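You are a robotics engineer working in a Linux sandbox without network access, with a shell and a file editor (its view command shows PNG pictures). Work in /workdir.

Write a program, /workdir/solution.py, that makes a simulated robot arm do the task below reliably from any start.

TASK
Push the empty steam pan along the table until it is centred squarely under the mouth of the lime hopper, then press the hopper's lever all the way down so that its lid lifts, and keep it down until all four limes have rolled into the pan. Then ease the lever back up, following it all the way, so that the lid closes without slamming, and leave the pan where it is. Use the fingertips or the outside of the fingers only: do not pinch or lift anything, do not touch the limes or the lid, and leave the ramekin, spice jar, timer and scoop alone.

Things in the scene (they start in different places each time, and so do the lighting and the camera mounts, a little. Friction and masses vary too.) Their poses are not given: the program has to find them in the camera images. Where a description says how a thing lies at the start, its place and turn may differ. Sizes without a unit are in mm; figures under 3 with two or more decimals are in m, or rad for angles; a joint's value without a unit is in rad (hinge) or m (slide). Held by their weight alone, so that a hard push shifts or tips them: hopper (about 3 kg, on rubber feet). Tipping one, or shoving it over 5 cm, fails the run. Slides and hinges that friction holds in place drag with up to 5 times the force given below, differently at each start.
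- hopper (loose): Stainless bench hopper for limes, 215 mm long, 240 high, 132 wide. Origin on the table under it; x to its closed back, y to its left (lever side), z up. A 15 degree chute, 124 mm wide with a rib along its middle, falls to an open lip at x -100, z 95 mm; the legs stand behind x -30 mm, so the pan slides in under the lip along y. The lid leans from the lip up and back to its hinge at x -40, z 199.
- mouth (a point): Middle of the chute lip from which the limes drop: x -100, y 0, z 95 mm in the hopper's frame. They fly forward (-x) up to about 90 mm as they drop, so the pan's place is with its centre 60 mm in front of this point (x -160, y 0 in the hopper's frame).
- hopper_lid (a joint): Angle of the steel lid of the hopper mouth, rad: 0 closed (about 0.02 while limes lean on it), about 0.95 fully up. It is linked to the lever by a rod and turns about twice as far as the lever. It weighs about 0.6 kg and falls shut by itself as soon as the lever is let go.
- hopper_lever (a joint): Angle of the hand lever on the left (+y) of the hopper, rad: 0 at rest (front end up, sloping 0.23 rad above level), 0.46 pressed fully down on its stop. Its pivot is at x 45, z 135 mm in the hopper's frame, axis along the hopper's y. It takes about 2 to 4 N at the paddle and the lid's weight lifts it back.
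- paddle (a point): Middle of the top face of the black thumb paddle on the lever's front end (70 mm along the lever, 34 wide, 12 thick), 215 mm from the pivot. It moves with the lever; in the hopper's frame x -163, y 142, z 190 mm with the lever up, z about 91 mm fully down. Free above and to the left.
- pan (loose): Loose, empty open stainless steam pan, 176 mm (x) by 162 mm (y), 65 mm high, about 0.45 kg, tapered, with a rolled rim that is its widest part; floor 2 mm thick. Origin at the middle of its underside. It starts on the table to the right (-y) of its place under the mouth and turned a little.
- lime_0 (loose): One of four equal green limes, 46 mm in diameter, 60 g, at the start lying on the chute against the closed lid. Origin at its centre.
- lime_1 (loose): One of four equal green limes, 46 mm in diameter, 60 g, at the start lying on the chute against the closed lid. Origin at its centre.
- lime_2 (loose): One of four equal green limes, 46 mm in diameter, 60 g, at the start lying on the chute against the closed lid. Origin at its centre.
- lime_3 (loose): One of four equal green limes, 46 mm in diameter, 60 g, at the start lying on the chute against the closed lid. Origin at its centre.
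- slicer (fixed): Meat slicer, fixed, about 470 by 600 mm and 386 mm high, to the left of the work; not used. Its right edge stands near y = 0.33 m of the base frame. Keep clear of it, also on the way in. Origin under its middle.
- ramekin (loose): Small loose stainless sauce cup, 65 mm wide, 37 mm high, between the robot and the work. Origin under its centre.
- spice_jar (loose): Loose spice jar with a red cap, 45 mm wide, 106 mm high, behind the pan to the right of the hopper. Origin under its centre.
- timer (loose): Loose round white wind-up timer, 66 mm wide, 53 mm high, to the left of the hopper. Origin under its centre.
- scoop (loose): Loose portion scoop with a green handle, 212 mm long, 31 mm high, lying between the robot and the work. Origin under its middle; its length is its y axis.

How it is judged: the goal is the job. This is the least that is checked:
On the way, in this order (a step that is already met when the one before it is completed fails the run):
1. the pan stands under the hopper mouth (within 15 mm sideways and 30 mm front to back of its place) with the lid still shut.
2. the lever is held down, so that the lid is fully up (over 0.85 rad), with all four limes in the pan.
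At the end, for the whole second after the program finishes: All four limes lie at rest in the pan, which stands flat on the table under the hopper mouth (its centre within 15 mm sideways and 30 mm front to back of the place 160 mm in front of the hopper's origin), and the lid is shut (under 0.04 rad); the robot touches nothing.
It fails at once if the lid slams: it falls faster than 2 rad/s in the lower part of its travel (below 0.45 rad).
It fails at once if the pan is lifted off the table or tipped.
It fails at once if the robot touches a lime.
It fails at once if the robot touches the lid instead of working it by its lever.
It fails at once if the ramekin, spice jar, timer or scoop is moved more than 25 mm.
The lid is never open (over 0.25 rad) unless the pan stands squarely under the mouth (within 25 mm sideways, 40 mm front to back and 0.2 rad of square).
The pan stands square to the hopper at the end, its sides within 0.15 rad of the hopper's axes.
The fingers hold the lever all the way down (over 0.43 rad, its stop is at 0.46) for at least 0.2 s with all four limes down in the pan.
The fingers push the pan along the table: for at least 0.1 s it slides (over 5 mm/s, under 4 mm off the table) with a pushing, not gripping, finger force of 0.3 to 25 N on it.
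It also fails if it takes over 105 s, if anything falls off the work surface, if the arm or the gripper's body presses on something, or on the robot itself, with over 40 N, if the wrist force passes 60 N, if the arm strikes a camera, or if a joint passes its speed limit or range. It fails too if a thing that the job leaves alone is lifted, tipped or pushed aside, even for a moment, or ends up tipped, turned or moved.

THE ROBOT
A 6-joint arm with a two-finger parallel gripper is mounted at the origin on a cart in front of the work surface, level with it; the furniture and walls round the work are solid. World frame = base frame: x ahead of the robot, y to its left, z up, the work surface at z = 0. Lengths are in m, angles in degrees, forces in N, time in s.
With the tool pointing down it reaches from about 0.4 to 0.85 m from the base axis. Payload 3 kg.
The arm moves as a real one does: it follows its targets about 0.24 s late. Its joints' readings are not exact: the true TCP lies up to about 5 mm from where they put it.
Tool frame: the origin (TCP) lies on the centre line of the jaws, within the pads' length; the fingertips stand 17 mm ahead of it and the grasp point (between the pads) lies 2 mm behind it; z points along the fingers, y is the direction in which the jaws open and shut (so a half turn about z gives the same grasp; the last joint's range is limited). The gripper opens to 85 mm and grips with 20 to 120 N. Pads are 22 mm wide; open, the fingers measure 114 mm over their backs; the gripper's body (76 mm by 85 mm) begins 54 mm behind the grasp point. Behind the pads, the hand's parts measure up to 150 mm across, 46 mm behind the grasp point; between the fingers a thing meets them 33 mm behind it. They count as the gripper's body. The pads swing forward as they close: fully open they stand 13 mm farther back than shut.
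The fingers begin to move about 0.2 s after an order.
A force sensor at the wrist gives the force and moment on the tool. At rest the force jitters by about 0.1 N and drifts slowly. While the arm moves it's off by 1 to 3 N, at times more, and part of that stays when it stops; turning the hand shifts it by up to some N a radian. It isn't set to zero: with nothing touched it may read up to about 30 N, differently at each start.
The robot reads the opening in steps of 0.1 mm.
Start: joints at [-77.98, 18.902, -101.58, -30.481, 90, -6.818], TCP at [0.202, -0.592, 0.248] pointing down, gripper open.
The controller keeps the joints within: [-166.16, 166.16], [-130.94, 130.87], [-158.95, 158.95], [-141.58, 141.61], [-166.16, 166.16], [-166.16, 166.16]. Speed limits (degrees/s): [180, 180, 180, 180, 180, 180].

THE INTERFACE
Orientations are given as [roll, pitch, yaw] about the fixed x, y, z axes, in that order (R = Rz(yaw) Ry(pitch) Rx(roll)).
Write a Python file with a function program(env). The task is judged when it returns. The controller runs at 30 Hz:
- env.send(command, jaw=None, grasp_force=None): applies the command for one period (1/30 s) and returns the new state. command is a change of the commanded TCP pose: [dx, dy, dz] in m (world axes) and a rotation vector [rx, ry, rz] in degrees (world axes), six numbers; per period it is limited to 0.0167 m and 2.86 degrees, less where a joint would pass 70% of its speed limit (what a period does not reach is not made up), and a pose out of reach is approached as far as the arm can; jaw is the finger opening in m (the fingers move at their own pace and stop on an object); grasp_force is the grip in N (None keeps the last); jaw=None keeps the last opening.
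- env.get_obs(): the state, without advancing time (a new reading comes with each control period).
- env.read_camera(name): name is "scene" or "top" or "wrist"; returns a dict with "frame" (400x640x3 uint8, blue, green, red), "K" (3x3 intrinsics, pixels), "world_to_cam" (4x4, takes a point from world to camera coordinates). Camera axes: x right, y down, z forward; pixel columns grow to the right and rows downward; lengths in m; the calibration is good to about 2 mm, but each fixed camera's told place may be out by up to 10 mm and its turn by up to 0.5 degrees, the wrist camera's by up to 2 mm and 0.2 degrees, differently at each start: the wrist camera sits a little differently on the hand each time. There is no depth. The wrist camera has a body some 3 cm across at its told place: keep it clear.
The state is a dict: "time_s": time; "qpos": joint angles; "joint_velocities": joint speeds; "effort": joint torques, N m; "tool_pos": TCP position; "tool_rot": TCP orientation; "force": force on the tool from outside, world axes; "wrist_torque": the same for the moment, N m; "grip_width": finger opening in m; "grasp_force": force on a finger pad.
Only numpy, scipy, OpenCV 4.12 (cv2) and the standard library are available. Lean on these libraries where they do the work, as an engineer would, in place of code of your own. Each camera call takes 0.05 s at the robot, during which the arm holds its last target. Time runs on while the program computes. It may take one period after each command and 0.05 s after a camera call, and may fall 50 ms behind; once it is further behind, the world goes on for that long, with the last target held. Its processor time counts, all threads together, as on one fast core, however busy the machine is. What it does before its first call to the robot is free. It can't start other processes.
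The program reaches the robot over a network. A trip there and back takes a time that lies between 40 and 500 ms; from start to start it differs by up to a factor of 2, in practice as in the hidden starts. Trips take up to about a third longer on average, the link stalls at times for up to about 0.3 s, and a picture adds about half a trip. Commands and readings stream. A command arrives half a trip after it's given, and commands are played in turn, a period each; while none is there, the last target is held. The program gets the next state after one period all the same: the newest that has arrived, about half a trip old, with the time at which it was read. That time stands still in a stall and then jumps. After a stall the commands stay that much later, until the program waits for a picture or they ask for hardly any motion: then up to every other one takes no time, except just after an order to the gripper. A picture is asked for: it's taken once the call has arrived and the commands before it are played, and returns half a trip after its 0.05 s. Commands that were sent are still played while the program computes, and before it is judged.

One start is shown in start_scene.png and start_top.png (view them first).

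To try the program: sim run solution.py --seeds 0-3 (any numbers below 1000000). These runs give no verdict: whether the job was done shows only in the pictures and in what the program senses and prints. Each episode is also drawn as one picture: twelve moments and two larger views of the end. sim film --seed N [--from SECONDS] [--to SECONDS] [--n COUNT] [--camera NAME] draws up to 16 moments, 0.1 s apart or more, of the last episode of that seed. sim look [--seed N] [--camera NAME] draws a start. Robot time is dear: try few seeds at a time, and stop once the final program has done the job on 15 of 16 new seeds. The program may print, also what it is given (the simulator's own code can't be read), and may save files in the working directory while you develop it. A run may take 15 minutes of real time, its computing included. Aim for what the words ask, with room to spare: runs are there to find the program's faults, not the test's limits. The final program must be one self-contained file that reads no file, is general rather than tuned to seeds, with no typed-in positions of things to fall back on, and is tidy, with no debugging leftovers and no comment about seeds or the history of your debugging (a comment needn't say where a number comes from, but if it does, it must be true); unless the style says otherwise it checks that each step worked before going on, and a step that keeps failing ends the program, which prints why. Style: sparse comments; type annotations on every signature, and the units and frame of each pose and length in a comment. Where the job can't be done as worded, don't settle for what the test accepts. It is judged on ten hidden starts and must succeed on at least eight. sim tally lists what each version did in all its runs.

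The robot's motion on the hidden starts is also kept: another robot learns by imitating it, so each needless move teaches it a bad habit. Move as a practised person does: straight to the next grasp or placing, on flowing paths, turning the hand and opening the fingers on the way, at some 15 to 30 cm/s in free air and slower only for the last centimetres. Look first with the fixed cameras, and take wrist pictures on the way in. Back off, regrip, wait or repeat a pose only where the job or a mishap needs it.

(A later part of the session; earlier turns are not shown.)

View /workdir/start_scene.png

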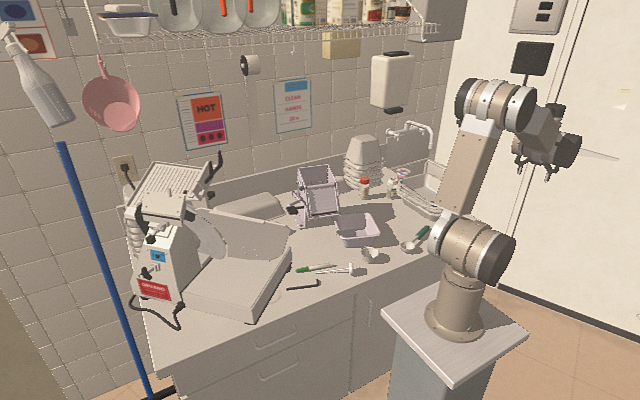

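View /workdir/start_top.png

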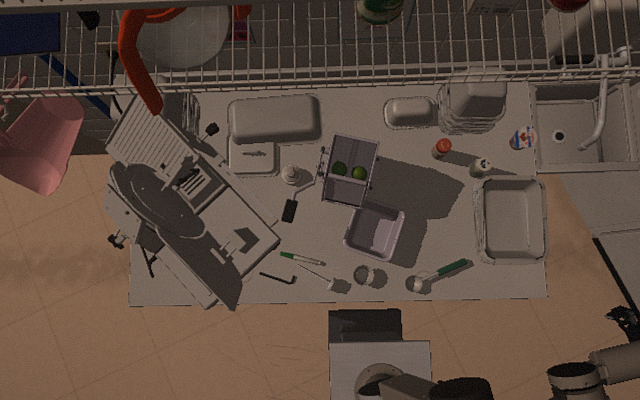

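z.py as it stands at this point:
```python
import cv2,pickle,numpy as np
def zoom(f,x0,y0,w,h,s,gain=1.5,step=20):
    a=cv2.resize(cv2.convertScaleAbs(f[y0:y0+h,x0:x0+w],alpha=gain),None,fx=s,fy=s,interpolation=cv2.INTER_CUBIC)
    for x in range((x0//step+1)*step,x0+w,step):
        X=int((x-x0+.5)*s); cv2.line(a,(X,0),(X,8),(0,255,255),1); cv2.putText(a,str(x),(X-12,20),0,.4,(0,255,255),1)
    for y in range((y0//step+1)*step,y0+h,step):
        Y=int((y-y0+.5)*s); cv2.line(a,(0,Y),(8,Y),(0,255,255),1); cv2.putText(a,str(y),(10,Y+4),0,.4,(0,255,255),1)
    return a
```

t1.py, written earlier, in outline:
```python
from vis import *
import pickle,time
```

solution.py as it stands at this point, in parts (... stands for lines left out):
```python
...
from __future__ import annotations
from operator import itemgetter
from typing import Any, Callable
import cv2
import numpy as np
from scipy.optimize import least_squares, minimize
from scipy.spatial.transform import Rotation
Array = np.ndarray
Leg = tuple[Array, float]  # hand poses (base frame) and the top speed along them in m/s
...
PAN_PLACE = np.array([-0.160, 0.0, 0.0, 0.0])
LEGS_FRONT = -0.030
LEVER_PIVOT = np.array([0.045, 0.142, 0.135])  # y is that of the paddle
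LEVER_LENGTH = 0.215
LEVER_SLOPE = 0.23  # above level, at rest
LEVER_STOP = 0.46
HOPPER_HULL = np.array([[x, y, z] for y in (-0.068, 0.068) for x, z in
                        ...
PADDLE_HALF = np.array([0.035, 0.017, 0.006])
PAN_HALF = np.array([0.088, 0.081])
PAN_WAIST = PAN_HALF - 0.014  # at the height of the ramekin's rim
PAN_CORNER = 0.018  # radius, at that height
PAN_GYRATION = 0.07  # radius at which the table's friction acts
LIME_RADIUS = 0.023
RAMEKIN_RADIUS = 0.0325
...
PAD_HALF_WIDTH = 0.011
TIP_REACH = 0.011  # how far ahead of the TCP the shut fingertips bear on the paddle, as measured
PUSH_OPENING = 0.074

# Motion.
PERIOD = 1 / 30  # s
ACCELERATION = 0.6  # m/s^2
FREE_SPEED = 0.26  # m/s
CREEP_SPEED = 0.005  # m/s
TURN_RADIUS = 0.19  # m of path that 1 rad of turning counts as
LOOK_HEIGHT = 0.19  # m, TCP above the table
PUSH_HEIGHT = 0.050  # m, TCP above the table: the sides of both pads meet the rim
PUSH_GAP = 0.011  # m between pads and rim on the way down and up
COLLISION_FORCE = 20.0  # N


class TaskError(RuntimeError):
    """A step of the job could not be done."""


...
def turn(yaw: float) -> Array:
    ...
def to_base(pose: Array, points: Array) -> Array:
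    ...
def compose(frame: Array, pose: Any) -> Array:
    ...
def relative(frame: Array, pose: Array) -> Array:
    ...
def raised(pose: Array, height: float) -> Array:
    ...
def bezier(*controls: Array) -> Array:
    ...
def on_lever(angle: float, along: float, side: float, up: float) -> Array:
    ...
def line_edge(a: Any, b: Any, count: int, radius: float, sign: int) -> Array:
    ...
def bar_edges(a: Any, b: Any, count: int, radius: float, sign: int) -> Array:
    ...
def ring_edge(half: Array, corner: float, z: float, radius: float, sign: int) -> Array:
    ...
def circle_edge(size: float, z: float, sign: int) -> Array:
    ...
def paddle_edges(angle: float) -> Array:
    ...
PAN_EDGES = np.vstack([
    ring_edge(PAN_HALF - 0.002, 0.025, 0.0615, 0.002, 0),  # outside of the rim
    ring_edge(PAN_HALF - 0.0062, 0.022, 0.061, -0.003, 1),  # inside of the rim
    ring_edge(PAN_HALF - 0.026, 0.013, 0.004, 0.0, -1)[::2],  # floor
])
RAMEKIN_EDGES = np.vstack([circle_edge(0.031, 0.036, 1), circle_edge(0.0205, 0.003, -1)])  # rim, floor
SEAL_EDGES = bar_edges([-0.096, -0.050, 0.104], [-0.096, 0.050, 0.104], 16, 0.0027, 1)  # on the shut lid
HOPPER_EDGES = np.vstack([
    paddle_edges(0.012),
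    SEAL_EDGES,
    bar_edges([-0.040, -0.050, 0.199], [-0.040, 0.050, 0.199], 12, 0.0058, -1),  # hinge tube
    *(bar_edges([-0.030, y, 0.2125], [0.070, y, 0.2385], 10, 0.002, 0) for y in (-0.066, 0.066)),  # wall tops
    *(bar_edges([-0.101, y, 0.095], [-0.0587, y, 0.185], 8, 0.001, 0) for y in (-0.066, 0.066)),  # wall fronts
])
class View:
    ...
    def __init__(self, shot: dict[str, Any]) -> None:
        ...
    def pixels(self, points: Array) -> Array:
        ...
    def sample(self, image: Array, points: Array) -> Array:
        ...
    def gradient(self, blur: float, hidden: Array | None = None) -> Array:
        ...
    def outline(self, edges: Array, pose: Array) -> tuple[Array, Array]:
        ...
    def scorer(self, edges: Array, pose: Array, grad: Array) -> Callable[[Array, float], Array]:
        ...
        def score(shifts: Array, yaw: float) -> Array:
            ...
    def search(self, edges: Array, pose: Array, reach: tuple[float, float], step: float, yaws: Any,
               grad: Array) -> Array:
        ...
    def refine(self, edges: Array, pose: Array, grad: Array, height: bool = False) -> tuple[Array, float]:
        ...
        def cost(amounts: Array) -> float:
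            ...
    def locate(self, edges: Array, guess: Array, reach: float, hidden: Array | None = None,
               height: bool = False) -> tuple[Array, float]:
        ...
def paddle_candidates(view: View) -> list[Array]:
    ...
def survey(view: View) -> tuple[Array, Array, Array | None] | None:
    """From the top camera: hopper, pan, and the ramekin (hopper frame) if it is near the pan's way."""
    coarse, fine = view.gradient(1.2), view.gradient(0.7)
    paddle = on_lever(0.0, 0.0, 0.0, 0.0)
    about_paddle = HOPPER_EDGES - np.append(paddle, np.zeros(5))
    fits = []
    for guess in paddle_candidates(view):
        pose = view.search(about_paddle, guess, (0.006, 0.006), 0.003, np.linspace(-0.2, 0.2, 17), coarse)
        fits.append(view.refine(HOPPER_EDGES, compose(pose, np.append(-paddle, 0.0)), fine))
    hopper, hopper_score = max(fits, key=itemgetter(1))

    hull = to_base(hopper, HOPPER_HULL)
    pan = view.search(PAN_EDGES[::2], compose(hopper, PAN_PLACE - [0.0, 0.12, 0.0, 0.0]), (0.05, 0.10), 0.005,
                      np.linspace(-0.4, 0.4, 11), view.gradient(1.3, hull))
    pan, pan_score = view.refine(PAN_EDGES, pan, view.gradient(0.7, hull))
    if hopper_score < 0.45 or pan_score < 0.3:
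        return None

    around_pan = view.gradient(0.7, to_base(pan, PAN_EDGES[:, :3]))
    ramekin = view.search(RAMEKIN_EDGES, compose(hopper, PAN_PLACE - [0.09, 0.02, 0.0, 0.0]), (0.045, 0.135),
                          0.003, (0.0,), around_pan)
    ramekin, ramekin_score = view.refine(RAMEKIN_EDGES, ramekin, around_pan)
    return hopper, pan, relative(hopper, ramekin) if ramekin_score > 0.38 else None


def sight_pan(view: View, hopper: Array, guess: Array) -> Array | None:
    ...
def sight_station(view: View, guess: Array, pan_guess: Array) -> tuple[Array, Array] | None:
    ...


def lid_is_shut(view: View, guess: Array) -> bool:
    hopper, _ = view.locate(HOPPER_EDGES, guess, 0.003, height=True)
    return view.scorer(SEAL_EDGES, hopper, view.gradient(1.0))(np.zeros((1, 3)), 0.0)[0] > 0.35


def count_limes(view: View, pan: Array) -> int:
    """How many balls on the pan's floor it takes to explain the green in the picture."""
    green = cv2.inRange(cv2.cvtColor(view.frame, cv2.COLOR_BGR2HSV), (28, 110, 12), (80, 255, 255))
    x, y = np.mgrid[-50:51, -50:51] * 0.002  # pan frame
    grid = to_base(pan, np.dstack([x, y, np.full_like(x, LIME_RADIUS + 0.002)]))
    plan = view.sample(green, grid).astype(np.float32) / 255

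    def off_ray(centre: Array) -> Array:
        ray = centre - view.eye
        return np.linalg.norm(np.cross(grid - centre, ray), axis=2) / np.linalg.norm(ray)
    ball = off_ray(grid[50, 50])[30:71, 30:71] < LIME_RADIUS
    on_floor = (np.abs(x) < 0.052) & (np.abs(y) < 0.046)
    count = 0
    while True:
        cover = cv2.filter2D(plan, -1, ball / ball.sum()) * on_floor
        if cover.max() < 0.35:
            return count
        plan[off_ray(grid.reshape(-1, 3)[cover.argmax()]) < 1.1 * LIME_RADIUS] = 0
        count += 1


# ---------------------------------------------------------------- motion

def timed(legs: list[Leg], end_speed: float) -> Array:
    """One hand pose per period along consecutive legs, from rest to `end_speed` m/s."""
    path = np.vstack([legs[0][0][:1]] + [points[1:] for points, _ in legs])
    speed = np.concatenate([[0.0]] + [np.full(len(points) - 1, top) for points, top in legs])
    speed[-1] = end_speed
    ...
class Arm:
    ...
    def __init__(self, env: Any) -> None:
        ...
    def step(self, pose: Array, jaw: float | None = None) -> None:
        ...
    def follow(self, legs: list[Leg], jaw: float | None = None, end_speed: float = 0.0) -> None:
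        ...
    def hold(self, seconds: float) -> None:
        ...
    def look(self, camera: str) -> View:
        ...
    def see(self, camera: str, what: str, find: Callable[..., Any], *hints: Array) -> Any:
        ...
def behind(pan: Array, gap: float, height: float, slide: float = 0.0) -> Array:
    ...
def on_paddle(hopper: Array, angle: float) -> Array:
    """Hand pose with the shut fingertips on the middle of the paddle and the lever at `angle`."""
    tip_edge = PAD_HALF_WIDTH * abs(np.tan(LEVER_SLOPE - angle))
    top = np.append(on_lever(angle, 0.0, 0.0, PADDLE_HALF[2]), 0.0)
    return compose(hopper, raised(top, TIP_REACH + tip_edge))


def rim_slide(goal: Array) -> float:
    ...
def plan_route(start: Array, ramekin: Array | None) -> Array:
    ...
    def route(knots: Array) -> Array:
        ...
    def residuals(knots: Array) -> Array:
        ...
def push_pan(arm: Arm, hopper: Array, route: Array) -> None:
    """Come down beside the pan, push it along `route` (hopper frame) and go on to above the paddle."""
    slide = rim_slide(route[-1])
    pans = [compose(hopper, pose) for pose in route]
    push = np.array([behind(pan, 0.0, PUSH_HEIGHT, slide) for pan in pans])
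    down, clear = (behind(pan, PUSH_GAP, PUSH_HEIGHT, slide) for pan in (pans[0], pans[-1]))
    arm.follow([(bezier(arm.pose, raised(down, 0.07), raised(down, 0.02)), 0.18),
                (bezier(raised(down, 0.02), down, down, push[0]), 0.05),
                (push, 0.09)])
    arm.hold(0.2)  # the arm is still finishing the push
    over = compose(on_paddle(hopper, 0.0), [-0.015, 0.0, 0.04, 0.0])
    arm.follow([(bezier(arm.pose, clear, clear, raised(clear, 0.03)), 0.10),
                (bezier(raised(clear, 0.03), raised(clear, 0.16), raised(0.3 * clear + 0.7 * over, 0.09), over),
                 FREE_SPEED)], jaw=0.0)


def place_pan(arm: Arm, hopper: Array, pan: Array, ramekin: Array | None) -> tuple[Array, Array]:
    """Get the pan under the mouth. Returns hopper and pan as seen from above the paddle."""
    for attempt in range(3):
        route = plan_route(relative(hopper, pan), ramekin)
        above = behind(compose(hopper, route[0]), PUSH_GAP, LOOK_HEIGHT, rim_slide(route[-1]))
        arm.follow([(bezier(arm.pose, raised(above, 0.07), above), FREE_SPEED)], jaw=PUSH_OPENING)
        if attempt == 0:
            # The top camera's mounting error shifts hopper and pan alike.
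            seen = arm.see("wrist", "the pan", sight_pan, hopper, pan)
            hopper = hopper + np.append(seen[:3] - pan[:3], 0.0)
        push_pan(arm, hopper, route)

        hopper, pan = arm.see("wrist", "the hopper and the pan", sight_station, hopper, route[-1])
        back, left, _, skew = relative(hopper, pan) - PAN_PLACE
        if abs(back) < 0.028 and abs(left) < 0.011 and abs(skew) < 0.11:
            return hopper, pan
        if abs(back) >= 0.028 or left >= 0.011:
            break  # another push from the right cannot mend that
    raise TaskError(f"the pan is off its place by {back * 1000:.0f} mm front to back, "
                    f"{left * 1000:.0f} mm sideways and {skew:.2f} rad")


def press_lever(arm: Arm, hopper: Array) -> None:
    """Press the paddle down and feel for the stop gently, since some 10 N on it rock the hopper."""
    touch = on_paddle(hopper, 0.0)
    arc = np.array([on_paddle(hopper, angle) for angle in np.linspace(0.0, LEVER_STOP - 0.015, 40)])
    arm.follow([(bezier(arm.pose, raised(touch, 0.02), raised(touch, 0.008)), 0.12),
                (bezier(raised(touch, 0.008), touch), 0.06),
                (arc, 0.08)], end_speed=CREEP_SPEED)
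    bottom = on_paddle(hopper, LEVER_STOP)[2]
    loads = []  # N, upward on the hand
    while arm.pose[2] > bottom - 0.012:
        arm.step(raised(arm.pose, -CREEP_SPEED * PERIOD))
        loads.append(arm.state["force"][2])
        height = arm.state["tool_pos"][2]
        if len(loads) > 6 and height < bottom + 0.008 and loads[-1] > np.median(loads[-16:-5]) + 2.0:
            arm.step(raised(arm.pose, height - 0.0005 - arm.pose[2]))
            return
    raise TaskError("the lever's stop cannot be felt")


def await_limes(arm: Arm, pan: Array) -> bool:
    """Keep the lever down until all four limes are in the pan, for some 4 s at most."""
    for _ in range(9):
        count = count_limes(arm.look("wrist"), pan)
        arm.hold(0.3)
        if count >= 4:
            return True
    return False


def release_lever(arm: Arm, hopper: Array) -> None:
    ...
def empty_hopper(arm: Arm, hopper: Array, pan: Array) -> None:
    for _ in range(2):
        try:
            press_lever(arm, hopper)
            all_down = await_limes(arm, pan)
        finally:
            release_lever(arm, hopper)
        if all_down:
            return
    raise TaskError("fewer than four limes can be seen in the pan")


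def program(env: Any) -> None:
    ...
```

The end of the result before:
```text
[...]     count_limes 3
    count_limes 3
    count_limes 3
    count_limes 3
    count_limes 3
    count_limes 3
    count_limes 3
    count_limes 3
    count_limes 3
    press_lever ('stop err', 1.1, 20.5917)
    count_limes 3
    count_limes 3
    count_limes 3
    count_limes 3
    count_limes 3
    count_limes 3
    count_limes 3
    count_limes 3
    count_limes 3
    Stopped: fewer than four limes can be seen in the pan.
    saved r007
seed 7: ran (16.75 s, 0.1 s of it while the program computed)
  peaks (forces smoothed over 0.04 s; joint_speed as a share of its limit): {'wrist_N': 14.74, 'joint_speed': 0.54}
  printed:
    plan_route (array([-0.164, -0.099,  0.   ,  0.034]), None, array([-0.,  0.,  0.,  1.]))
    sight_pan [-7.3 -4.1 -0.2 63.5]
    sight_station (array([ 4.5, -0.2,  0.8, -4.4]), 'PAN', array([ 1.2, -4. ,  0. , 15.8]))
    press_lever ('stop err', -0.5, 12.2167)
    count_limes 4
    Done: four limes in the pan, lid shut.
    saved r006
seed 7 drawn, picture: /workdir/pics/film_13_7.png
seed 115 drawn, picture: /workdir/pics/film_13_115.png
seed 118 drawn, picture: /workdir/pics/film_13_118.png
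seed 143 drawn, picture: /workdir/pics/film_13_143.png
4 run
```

```bash
cd /workdir; python3 -c "
from z import *
np.set_printoptions(precision=1,suppress=True)
rows=[]
for n in (8,7,5,6):
    d=pickle.load(open(f'd/r00{n}.pkl','rb')); S=d['shots']; L=d['log']
    rows.append(np.hstack([S[k]['frame'] for k in (1,2,4)]))
    print(n)
    F=np.array([o['force'] for p,o in L]); 
    i=S[1]['i']; print(' push max',np.linalg.norm(F[i:S[2]['i']-60]-F[i],axis=1).max())
    for i in list(range(S[3]['i']-8,S[3]['i']+10,1)):
        p,o=L[i]; print(i,round(o['time_s'],2),round(p[2]*1000,1),o['tool_pos']*1000,o['force'])
cv2.imwrite('v.png',np.vstack(rows))
"
```

View /workdir/v.png

View /workdir/pics/film_13_118.png

```text
8
 push max 6.8988104000937
336 11.93 103.3 [536.4 217.2 105.7] [-0.4  2.   9.7]
337 11.96 103.2 [536.4 217.2 105.6] [-0.9  2.1  9.6]
338 11.99 103.0 [536.5 217.2 105.5] [-1.4  2.5 10.1]
339 12.03 102.8 [536.5 217.2 105.3] [-2.8  2.4 10.8]
340 12.06 102.7 [536.4 217.3 105.1] [-3.3  1.9 10.4]
341 12.09 102.5 [536.4 217.3 104.9] [-4.8  2.5 11.2]
342 12.12 102.3 [536.4 217.3 104.8] [-6.   2.6 12.2]
343 12.16 104.3 [536.5 217.3 104.7] [-6.8  3.2 12.9]
344 12.4 104.3 [536.6 217.6 104.1] [-6.6  3.5 12.5]
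345 12.43 104.3 [536.6 217.6 104.1] [-6.5  3.7 12.3]
346 12.47 104.3 [536.6 217.6 104.1] [-6.7  3.6 12.6]
347 12.49 104.3 [536.6 217.6 104.1] [-6.7  3.6 12.6]
348 12.53 104.3 [536.6 217.6 104.1] [-6.6  3.6 12.7]
349 12.57 104.3 [536.6 217.6 104.1] [-6.8  3.5 12.6]
350 12.6 104.3 [536.6 217.6 104.1] [-6.8  3.6 12.4]
351 12.63 104.3 [536.6 217.6 104.1] [-6.7  3.5 12.6]
352 12.67 104.3 [536.6 217.6 104.1] [-6.8  3.6 12.5]
353 12.91 104.3 [536.6 217.6 104.1] [-6.8  3.6 12.5]
7
 push max 7.905946636216682
301 10.79 103.7 [482.2 152.8 106.4] [ 0.7  3.5 -6.1]
302 10.82 103.5 [482.2 152.8 106.2] [ 0.6  3.5 -6.1]
303 10.85 103.3 [482.2 152.8 106. ] [ 0.2  3.6 -6.2]
304 10.89 103.2 [482.2 152.8 105.7] [ 0.2  3.8 -6.2]
305 10.93 103.0 [482.2 152.8 105.5] [-0.5  3.9 -5.5]
306 10.95 102.8 [482.2 152.8 105.4] [-1.5  4.  -4.9]
307 10.99 102.7 [482.1 152.8 105.1] [-2.9  4.6 -4.3]
308 11.03 104.6 [482.  152.8 104.8] [-3.9  4.5 -3.7]
309 11.28 104.6 [481.7 152.8 103.8] [-8.9  6.1 -0.8]
310 11.32 104.6 [481.7 152.8 103.8] [-9.1  5.9 -0.9]
311 11.36 104.6 [481.7 152.8 103.8] [-9.1  6.1 -0.6]
312 11.39 104.6 [481.7 152.8 103.8] [-9.1  6.1 -0.9]
313 11.43 104.6 [481.7 152.8 103.8] [-9.2  6.1 -0.9]
314 11.46 104.6 [481.7 152.8 103.8] [-9.1  6.2 -1. ]
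315 11.49 104.6 [481.7 152.8 103.8] [-8.9  6.2 -0.8]
316 11.53 104.6 [481.7 152.8 103.8] [-9.   6.1 -0.9]
317 11.53 104.6 [481.7 152.8 103.8] [-9.   6.1 -0.9]
318 11.85 104.6 [481.7 152.8 103.8] [-9.1  6.1 -0.9]
5
 push max 3.4326489375078655
315 11.38 105.8 [485.7 116.7 110.5] [-1.7  8.6  3.2]
316 11.42 105.6 [485.8 116.5 109.8] [-1.6  8.3  3.4]
317 11.45 105.4 [486.  116.3 109.2] [-2.   8.3  3.3]
318 11.48 105.3 [486.1 116.1 108.7] [-1.8  8.9  3.1]
319 11.52 105.1 [486.2 115.9 108.3] [-1.4  9.   2.4]
320 11.55 104.9 [486.2 115.8 108. ] [-1.5  8.3  3.2]
321 11.58 104.8 [486.3 115.7 107.7] [-4.9 10.5  5.7]
322 11.62 107.2 [486.2 115.6 107.3] [-6.7 11.3  6. ]
323 11.88 107.2 [485.7 115.6 105.8] [-13.2  12.8   9.7]
324 11.91 107.2 [485.7 115.6 105.8] [-13.4  12.7   9.9]
325 11.95 107.2 [485.7 115.6 105.8] [-13.4  12.9  10.1]
326 11.98 107.2 [485.7 115.6 105.8] [-13.4  12.7   9.9]
327 12.02 107.2 [485.7 115.6 105.8] [-13.4  12.9   9.8]
328 12.05 107.2 [485.7 115.6 105.8] [-13.4  12.9  10. ]
329 12.08 107.2 [485.7 115.6 105.8] [-13.5  12.8  10.1]
330 12.12 107.2 [485.7 115.6 105.8] [-13.3  12.7   9.9]
331 12.15 107.2 [485.7 115.6 105.8] [-13.4  12.7  10. ]
332 12.18 108.0 [485.7 115.6 105.8] [-13.5  12.7   9.8]
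6
 push max 6.189898739725905
331 11.93 103.0 [567.9 298.1 106.7] [-0.6 -9.4  3.6]
332 12.02 102.8 [567.9 298.1 106.4] [-0.9 -9.2  3.4]
333 12.05 102.6 [567.9 298.1 106.3] [-1.5 -9.2  4. ]
334 12.07 102.5 [567.9 298.1 106.2] [-2.1 -9.   4.1]
335 12.12 102.3 [567.9 298.1 105.9] [-3.2 -8.6  5.2]
336 12.14 102.1 [567.9 298.1 105.8] [-4.1 -8.3  5.4]
337 12.18 102.0 [567.9 298.1 105.7] [-4.5 -7.7  5.6]
338 12.22 105.2 [567.9 298.2 105.5] [-4.6 -7.5  6.4]
339 12.78 105.2 [567.8 298.5 103.7] [-9.7 -0.7  9.8]
340 12.82 105.2 [567.8 298.5 103.7] [-9.7 -0.8  9.8]
341 12.84 105.2 [567.8 298.5 103.7] [-9.7 -0.7  9.7]
342 12.88 105.2 [567.8 298.5 103.7] [-9.8 -0.8  9.9]
343 12.92 105.2 [567.8 298.5 103.7] [-9.8 -0.7  9.7]
344 12.95 105.2 [567.8 298.6 103.7] [-9.7 -0.6  9.7]
345 12.98 105.2 [567.8 298.5 103.7] [-9.7 -0.7  9.7]
346 13.02 105.2 [567.8 298.5 103.7] [-9.6 -0.8  9.7]
347 13.05 105.2 [567.8 298.6 103.7] [-9.7 -0.6  9.8]
348 13.08 106.2 [567.8 298.5 103.7] [-9.7 -0.7  9.8]
```

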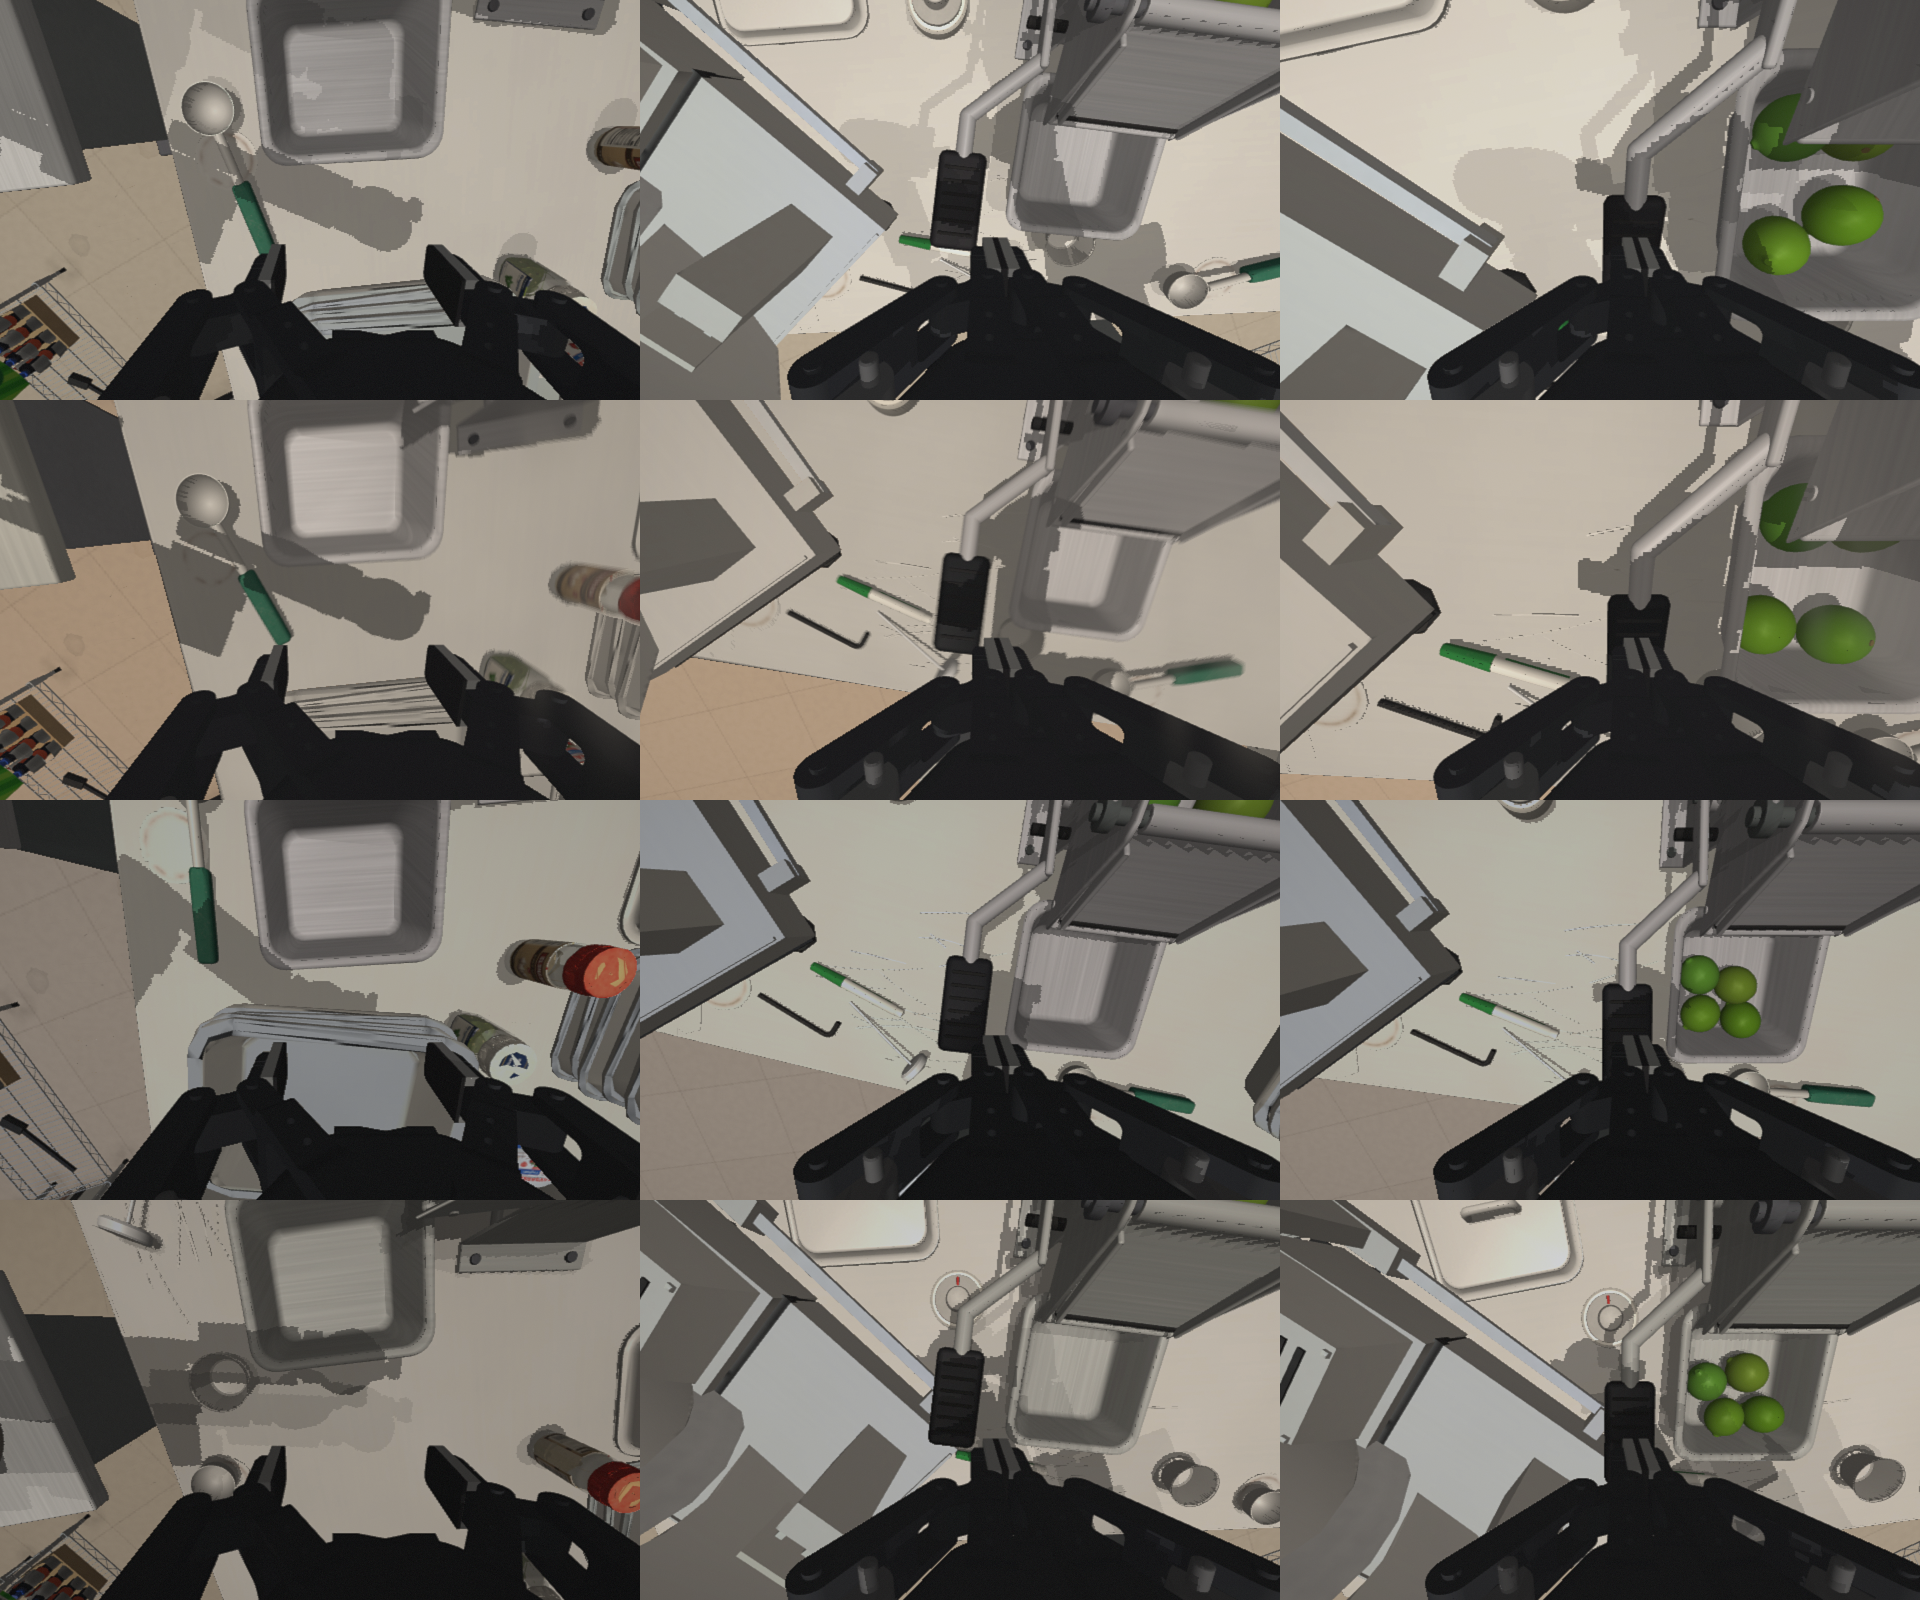

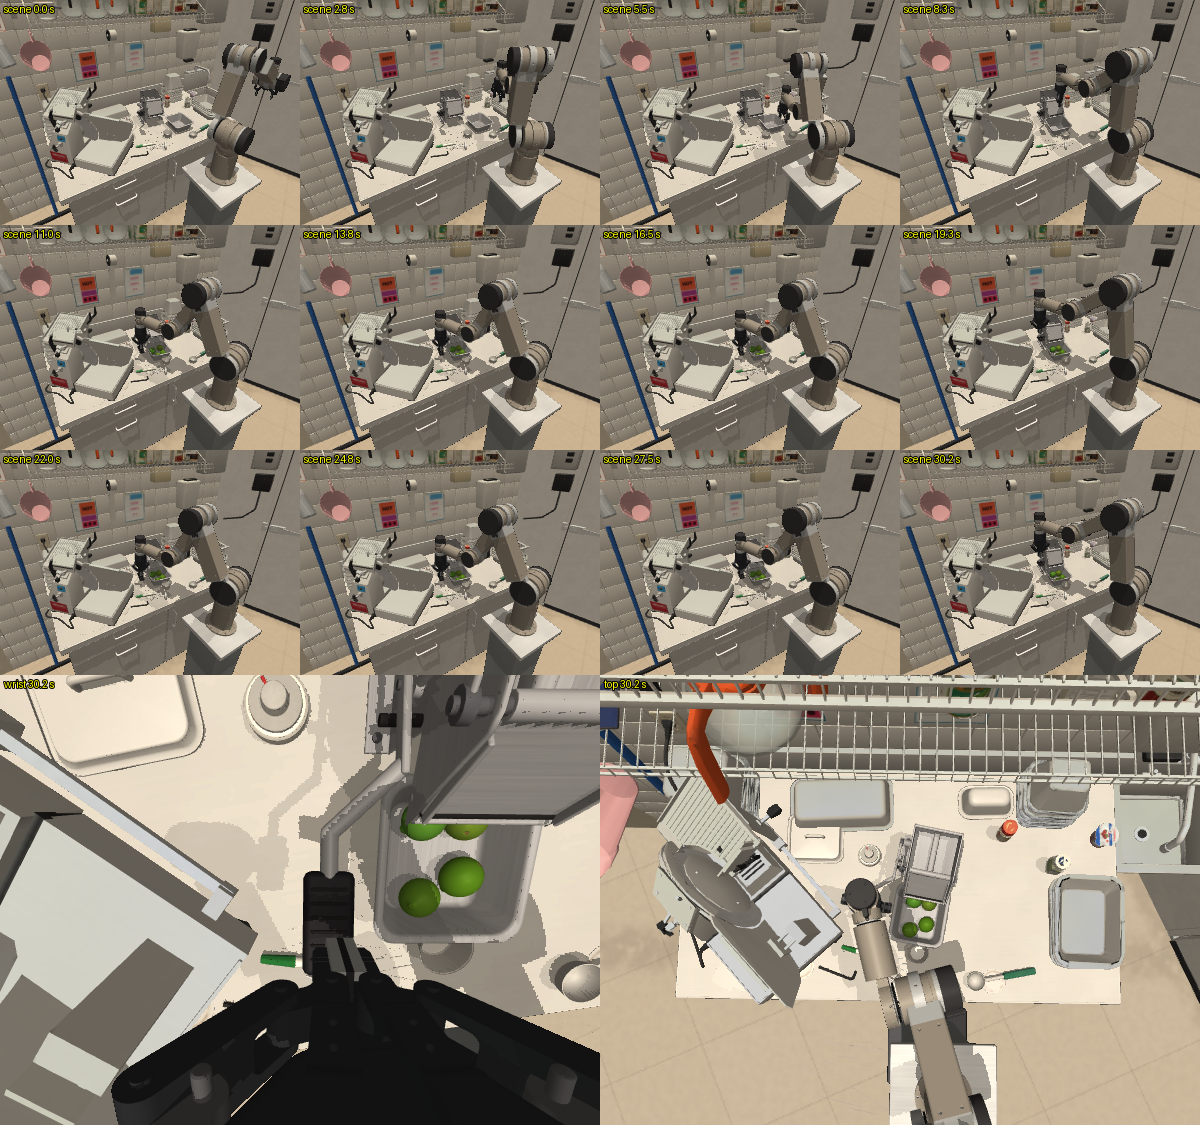

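```bash
cd /workdir; cat > t8.py <<'E'
import t1
from solution import *
import pickle
np.set_printoptions(precision=3,suppress=True)
S=pickle.load(open('d/r006.pkl','rb'))['shots']; v=View(S[0]); h,p,r=survey(v)
g=v.gradient(.7,to_base(h,HOPPER_HULL))
for dy in (0,.03,.06,.1): print(v.refine(PAN_EDGES,p+[0,0,0,dy],g))
a=t1.draw(v,[(HOPPER_EDGES,h),(PAN_EDGES,p)],s=6,size=(160,133))
ims=[]
for n,k in ((7,4),(8,4),(5,3),(2,3)):
    f=pickle.load(open(f'd/r00{n}.pkl','rb'))['shots'][k]['frame'][40:340,400:640]; hsv=cv2.cvtColor(cv2.GaussianBlur(f,(0,0),1),cv2.COLOR_BGR2HSV)
    m=sum((cv2.inRange(hsv,(28,s,12),(80,255,255))//4) for s in (40,60,80,110))
    ims.append(np.vstack([cv2.convertScaleAbs(f,alpha=1.7),cv2.cvtColor(m,cv2.COLOR_GRAY2BGR)]))
b=np.hstack(ims); cv2.imwrite('v.png',np.vstack([a,b]))
E
python3 t8.py
```

View /workdir/v.png

```text
(array([ 0.528,  0.064,  0.   , -0.12 ]), np.float64(0.6143391086887363))
(array([ 0.531,  0.063,  0.   , -0.066]), np.float64(0.64156030275038))
(array([ 0.531,  0.063,  0.   , -0.068]), np.float64(0.6415687219757407))
(array([ 0.531,  0.063,  0.   , -0.07 ]), np.float64(0.641455465821547))
```

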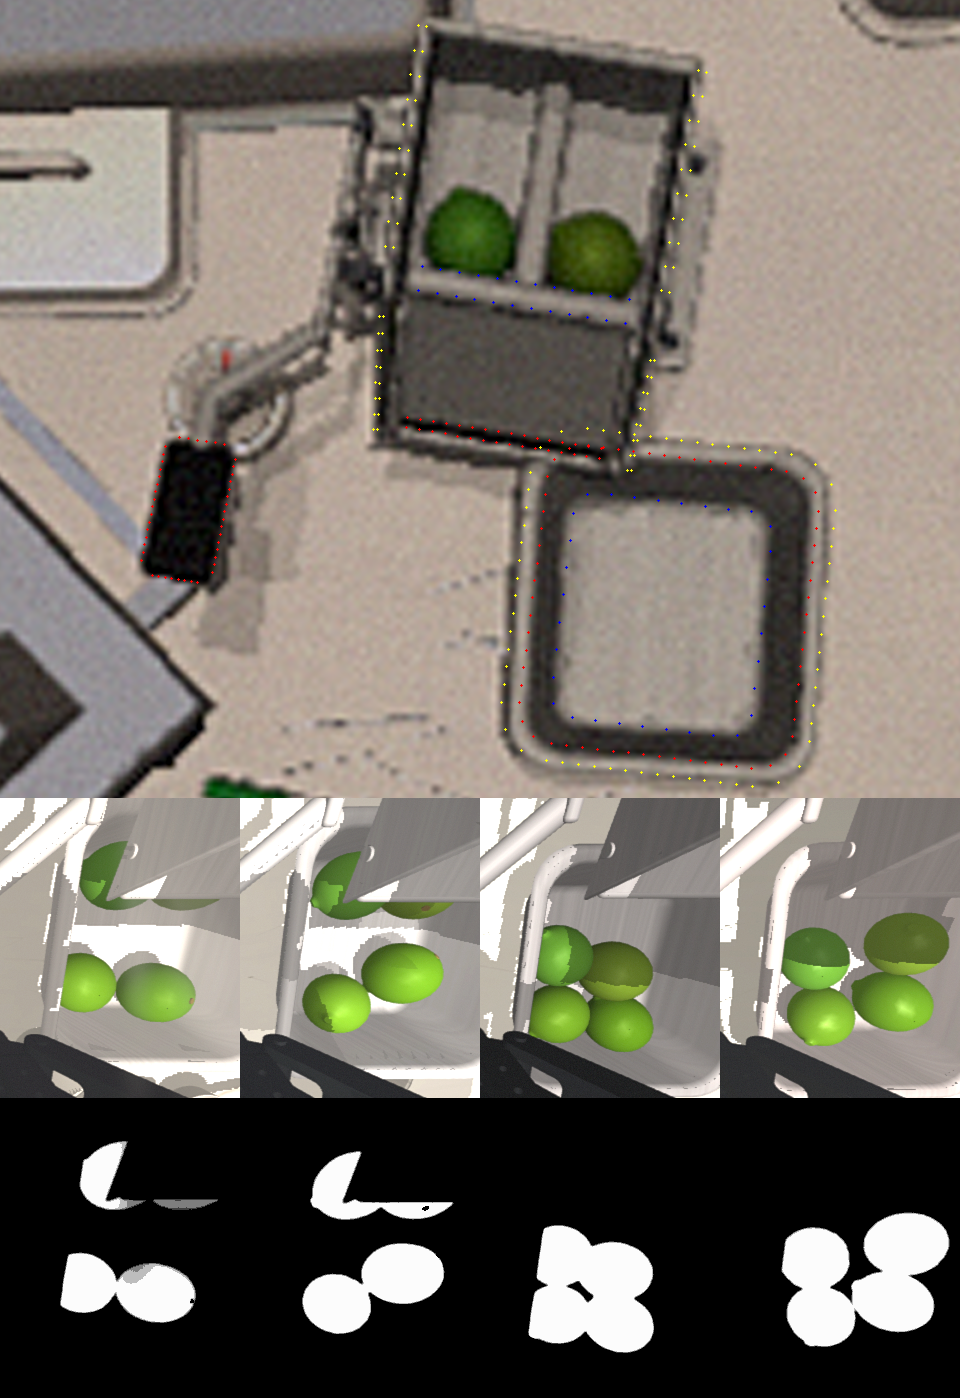

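```bash
cd /workdir; python3 - <<'E'
s=open('solution.py').read()
a=s.index('def count_limes'); b=s.index('# ---------------------------------------------------------------- motion')
s=s[:a]+'''def count_limes(view: View, hopper: Array, pan: Array) -> int:
    """How many balls on the pan's floor it takes to explain the green seen from the pressed paddle."""
    hsv = cv2.cvtColor(cv2.GaussianBlur(view.frame, (3, 3), 0), cv2.COLOR_BGR2HSV)
    x, y = np.mgrid[-45:46, -45:46] * 0.002  # pan frame
    grid = to_base(pan, np.dstack([x, y, np.full_like(x, LIME_RADIUS + 0.002)]))
    green = view.sample(cv2.inRange(hsv, (26, 65, 12), (80, 255, 255)), grid) > 127

    def crossing(frame: Array, z: float) -> Array:
        """Where the lines of sight pass the height `z`, in the frame of an object."""
        points = grid + (view.eye - grid) * (z - grid[0, 0, 2] + frame[2]) / (view.eye[2] - grid[0, 0, 2])
        return (points - frame[:3]) @ turn(frame[3])

    def off_ray(centre: Array) -> Array:
        ray = centre - view.eye
        return np.linalg.norm(np.cross(grid - centre, ray), axis=2) / np.linalg.norm(ray)

    hidden = crossing(pan, 0.062)[..., 1] > PAN_HALF[1] - 0.012  # by the near rim
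    for z in np.linspace(0.088, 0.16, 10):  # by the chute and its sloping walls
        at = crossing(hopper, z)
        hidden |= (np.abs(at[..., 1]) < 0.069) & (at[..., 0] > -0.104 + 0.47 * (z - 0.088))
    evidence = np.where(green, 1.0, np.where(hidden, 0.0, -1.0))
    ball = off_ray(grid[45, 45])[25:66, 25:66] < LIME_RADIUS
    free = (np.abs(x) < 0.050) & (np.abs(y) < 0.044)
    count = 0
    while True:
        merit = cv2.filter2D(evidence, -1, ball / ball.sum()) * free
        if merit.max() < 0.06:
            return count
        centre = grid.reshape(-1, 3)[merit.argmax()]
        evidence[green & (off_ray(centre) < 1.1 * LIME_RADIUS)] = 0.0
        free &= np.linalg.norm(grid - centre, axis=2) > 1.6 * LIME_RADIUS
        count += 1


'''+s[b:]
s=s.replace("def await_limes(arm: Arm, pan: Array)","def await_limes(arm: Arm, hopper: Array, pan: Array)").replace('count_limes(arm.look("wrist"), pan)','count_limes(arm.look("wrist"), hopper, pan)').replace("await_limes(arm, pan)","await_limes(arm, hopper, pan)")
s=s.replace("""    pan, pan_score = view.refine(PAN_EDGES, pan, view.gradient(0.7, hull))
""","""    sharp = view.gradient(0.7, hull)
    pan = view.search(PAN_EDGES, pan, (0.006, 0.006), 0.0015, np.linspace(-0.1, 0.1, 11), sharp)
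    pan, pan_score = view.refine(PAN_EDGES, pan, sharp)
""")
s=s.replace("""    hopper, hopper_score = max(fits, key=itemgetter(1))
""","""    hopper, _ = max(fits, key=itemgetter(1))
    hopper = view.search(HOPPER_EDGES, hopper, (0.006, 0.006), 0.0015, np.linspace(-0.04, 0.04, 9), fine)
    hopper, hopper_score = view.refine(HOPPER_EDGES, hopper, fine)
""")
s=s.replace("""fingertips on the middle of the paddle and""","""fingertips on the paddle and""").replace("on_lever(angle, 0.0, 0.0, PADDLE_HALF[2])","on_lever(angle, PRESS_AHEAD, 0.0, PADDLE_HALF[2])")
s=s.replace("COLLISION_FORCE =","PRESS_AHEAD = 0.014  # m in front of the paddle's middle, so that the camera sees under the lip\nCOLLISION_FORCE =")
s=s.replace("over = compose(on_paddle(hopper, 0.0), [-0.015, 0.0, 0.04, 0.0])","over = raised(on_paddle(hopper, 0.0), 0.04)")
s=s.replace("""            hopper = hopper + np.append(seen[:3] - pan[:3], 0.0)
""","""            hopper = hopper + np.append(seen[:3] - pan[:3], 0.0)
            route = plan_route(relative(hopper, seen), ramekin)
""")
s=s.replace("LEVER_STOP - 0.015, 40","LEVER_STOP - 0.018, 40").replace("CREEP_SPEED = 0.005","CREEP_SPEED = 0.004")
a=s.index("    loads = []"); b=s.index("    raise TaskError(\"the lever's stop")
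s=s[:a]+'''    forces = []  # N, base frame
    while arm.pose[2] > bottom - 0.010:
        arm.step(raised(arm.pose, -CREEP_SPEED * PERIOD))
        forces.append(arm.state["force"])
        height = arm.state["tool_pos"][2]
        if len(forces) > 6 and height < bottom + 0.005:
            rise = forces[-1] - np.median(forces[-16:-5], axis=0)
            if rise[2] > 1.2 and np.linalg.norm(rise) > 2.5:
                arm.step(raised(arm.pose, height - 0.0003 - arm.pose[2]))
                return
'''+s[b:]
open('solution.py','w').write(s)
h=open('hook.py').read()
h=h.replace("    finally:\n","    finally:\n        e.read_camera('top')\n")
h+='''
_wrap('lid_is_shut',lambda r,v,h:(r,((v.locate(HOPPER_EDGES,h,0.006,height=True)[0]-h)*1000).round(1)))
'''
open('hook.py','w').write(h)
E
cat > t9.py <<'E'
from solution import *
import pickle,time,glob,sys
np.set_printoptions(precision=3,suppress=True)
for f in sorted(glob.glob('d/r*.pkl')):
    S=pickle.load(open(f,'rb'))['shots']
    h,p,r=survey(View(S[0])); s=sight_pan(View(S[1]),h,p); h[:3]+=s[:3]-p[:3]
    h2,p2=sight_station(View(S[2]),h,PAN_PLACE+[.01,0,0,0]); v=View(S[3]); t=time.process_time(); n=count_limes(v,h2,p2); t=time.process_time()-t
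    # remove one lime at a time
    cs=[]; 
    def tr(fr,ev,arg):
        if fr.f_code.co_name=='count_limes' and 'centre' in fr.f_locals:
            c=fr.f_locals['centre']
            if not any(np.allclose(c,k[0]) for k in cs): cs.append((c,fr.f_locals['merit'].max()))
        return tr
    sys.settrace(tr); count_limes(v,h2,p2); sys.settrace(None)
    uu,vv=np.meshgrid(np.arange(640),np.arange(400)); D=np.dstack([uu,vv,uu*0+1])@np.linalg.inv(v.matrix[:,:3]).T; D/=np.linalg.norm(D,axis=2,keepdims=True)
    dist=[np.linalg.norm(np.cross(D,c-v.eye),axis=2) for c,_ in cs]; own=np.argmin(dist,axis=0); res=[]
    for k in range(len(cs)):
        fr=S[3]['frame'].copy(); fr[own==k]=80; res.append(count_limes(View(dict(S[3],frame=fr)),h2,p2))
    print(f,round((s-p)[3],3),((h2-h)*1000).round(1),n,np.array([m for _,m in cs]),res,round(t,3))
E
python3 t9.py
```

```text
d/r000.pkl 0.001 [-0.2  4.4  1.  11.7] 4 [1.    0.985 0.862 0.762] [3, 3, 3, 3] 0.025
d/r001.pkl 0.003 [ 2.8  1.6  1.8 -6.8] 4 [1.    0.931 0.811 0.659] [3, 3, 3, 3] 0.025
d/r002.pkl -0.005 [ 1.2 -5.4  0.2 -9. ] 4 [1.    0.951 0.951 0.845] [3, 3, 3, 3] 0.024
d/r003.pkl 0.001 [-0.2  4.4  1.  11.7] 4 [0.996 0.982 0.85  0.737] [3, 3, 3, 3] 0.028
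d/r004.pkl 0.002 [-1.7 -2.2  1.9 -8. ] 4 [1.    0.987 0.939 0.905] [3, 3, 3, 3] 0.032
d/r005.pkl -0.017 [ 1.9 -4.4  1.  -0.3] 4 [0.989 0.949 0.754 0.65 ] [3, 3, 3, 3] 0.025
d/r006.pkl 0.002 [ 0.4 -1.6  0.2 -4.2] 4 [1.    1.    0.92  0.672] [3, 3, 3, 3] 0.029
d/r007.pkl -0.021 [ -2.6  -5.2   0.6 -18.1] 3 [0.989 0.769 0.426] [2, 2, 2] 0.021
d/r008.pkl 0.013 [ 2.5  1.7  1.6 -0.2] 4 [1.    0.844 0.499 0.136] [3, 3, 3, 3] 0.023
```

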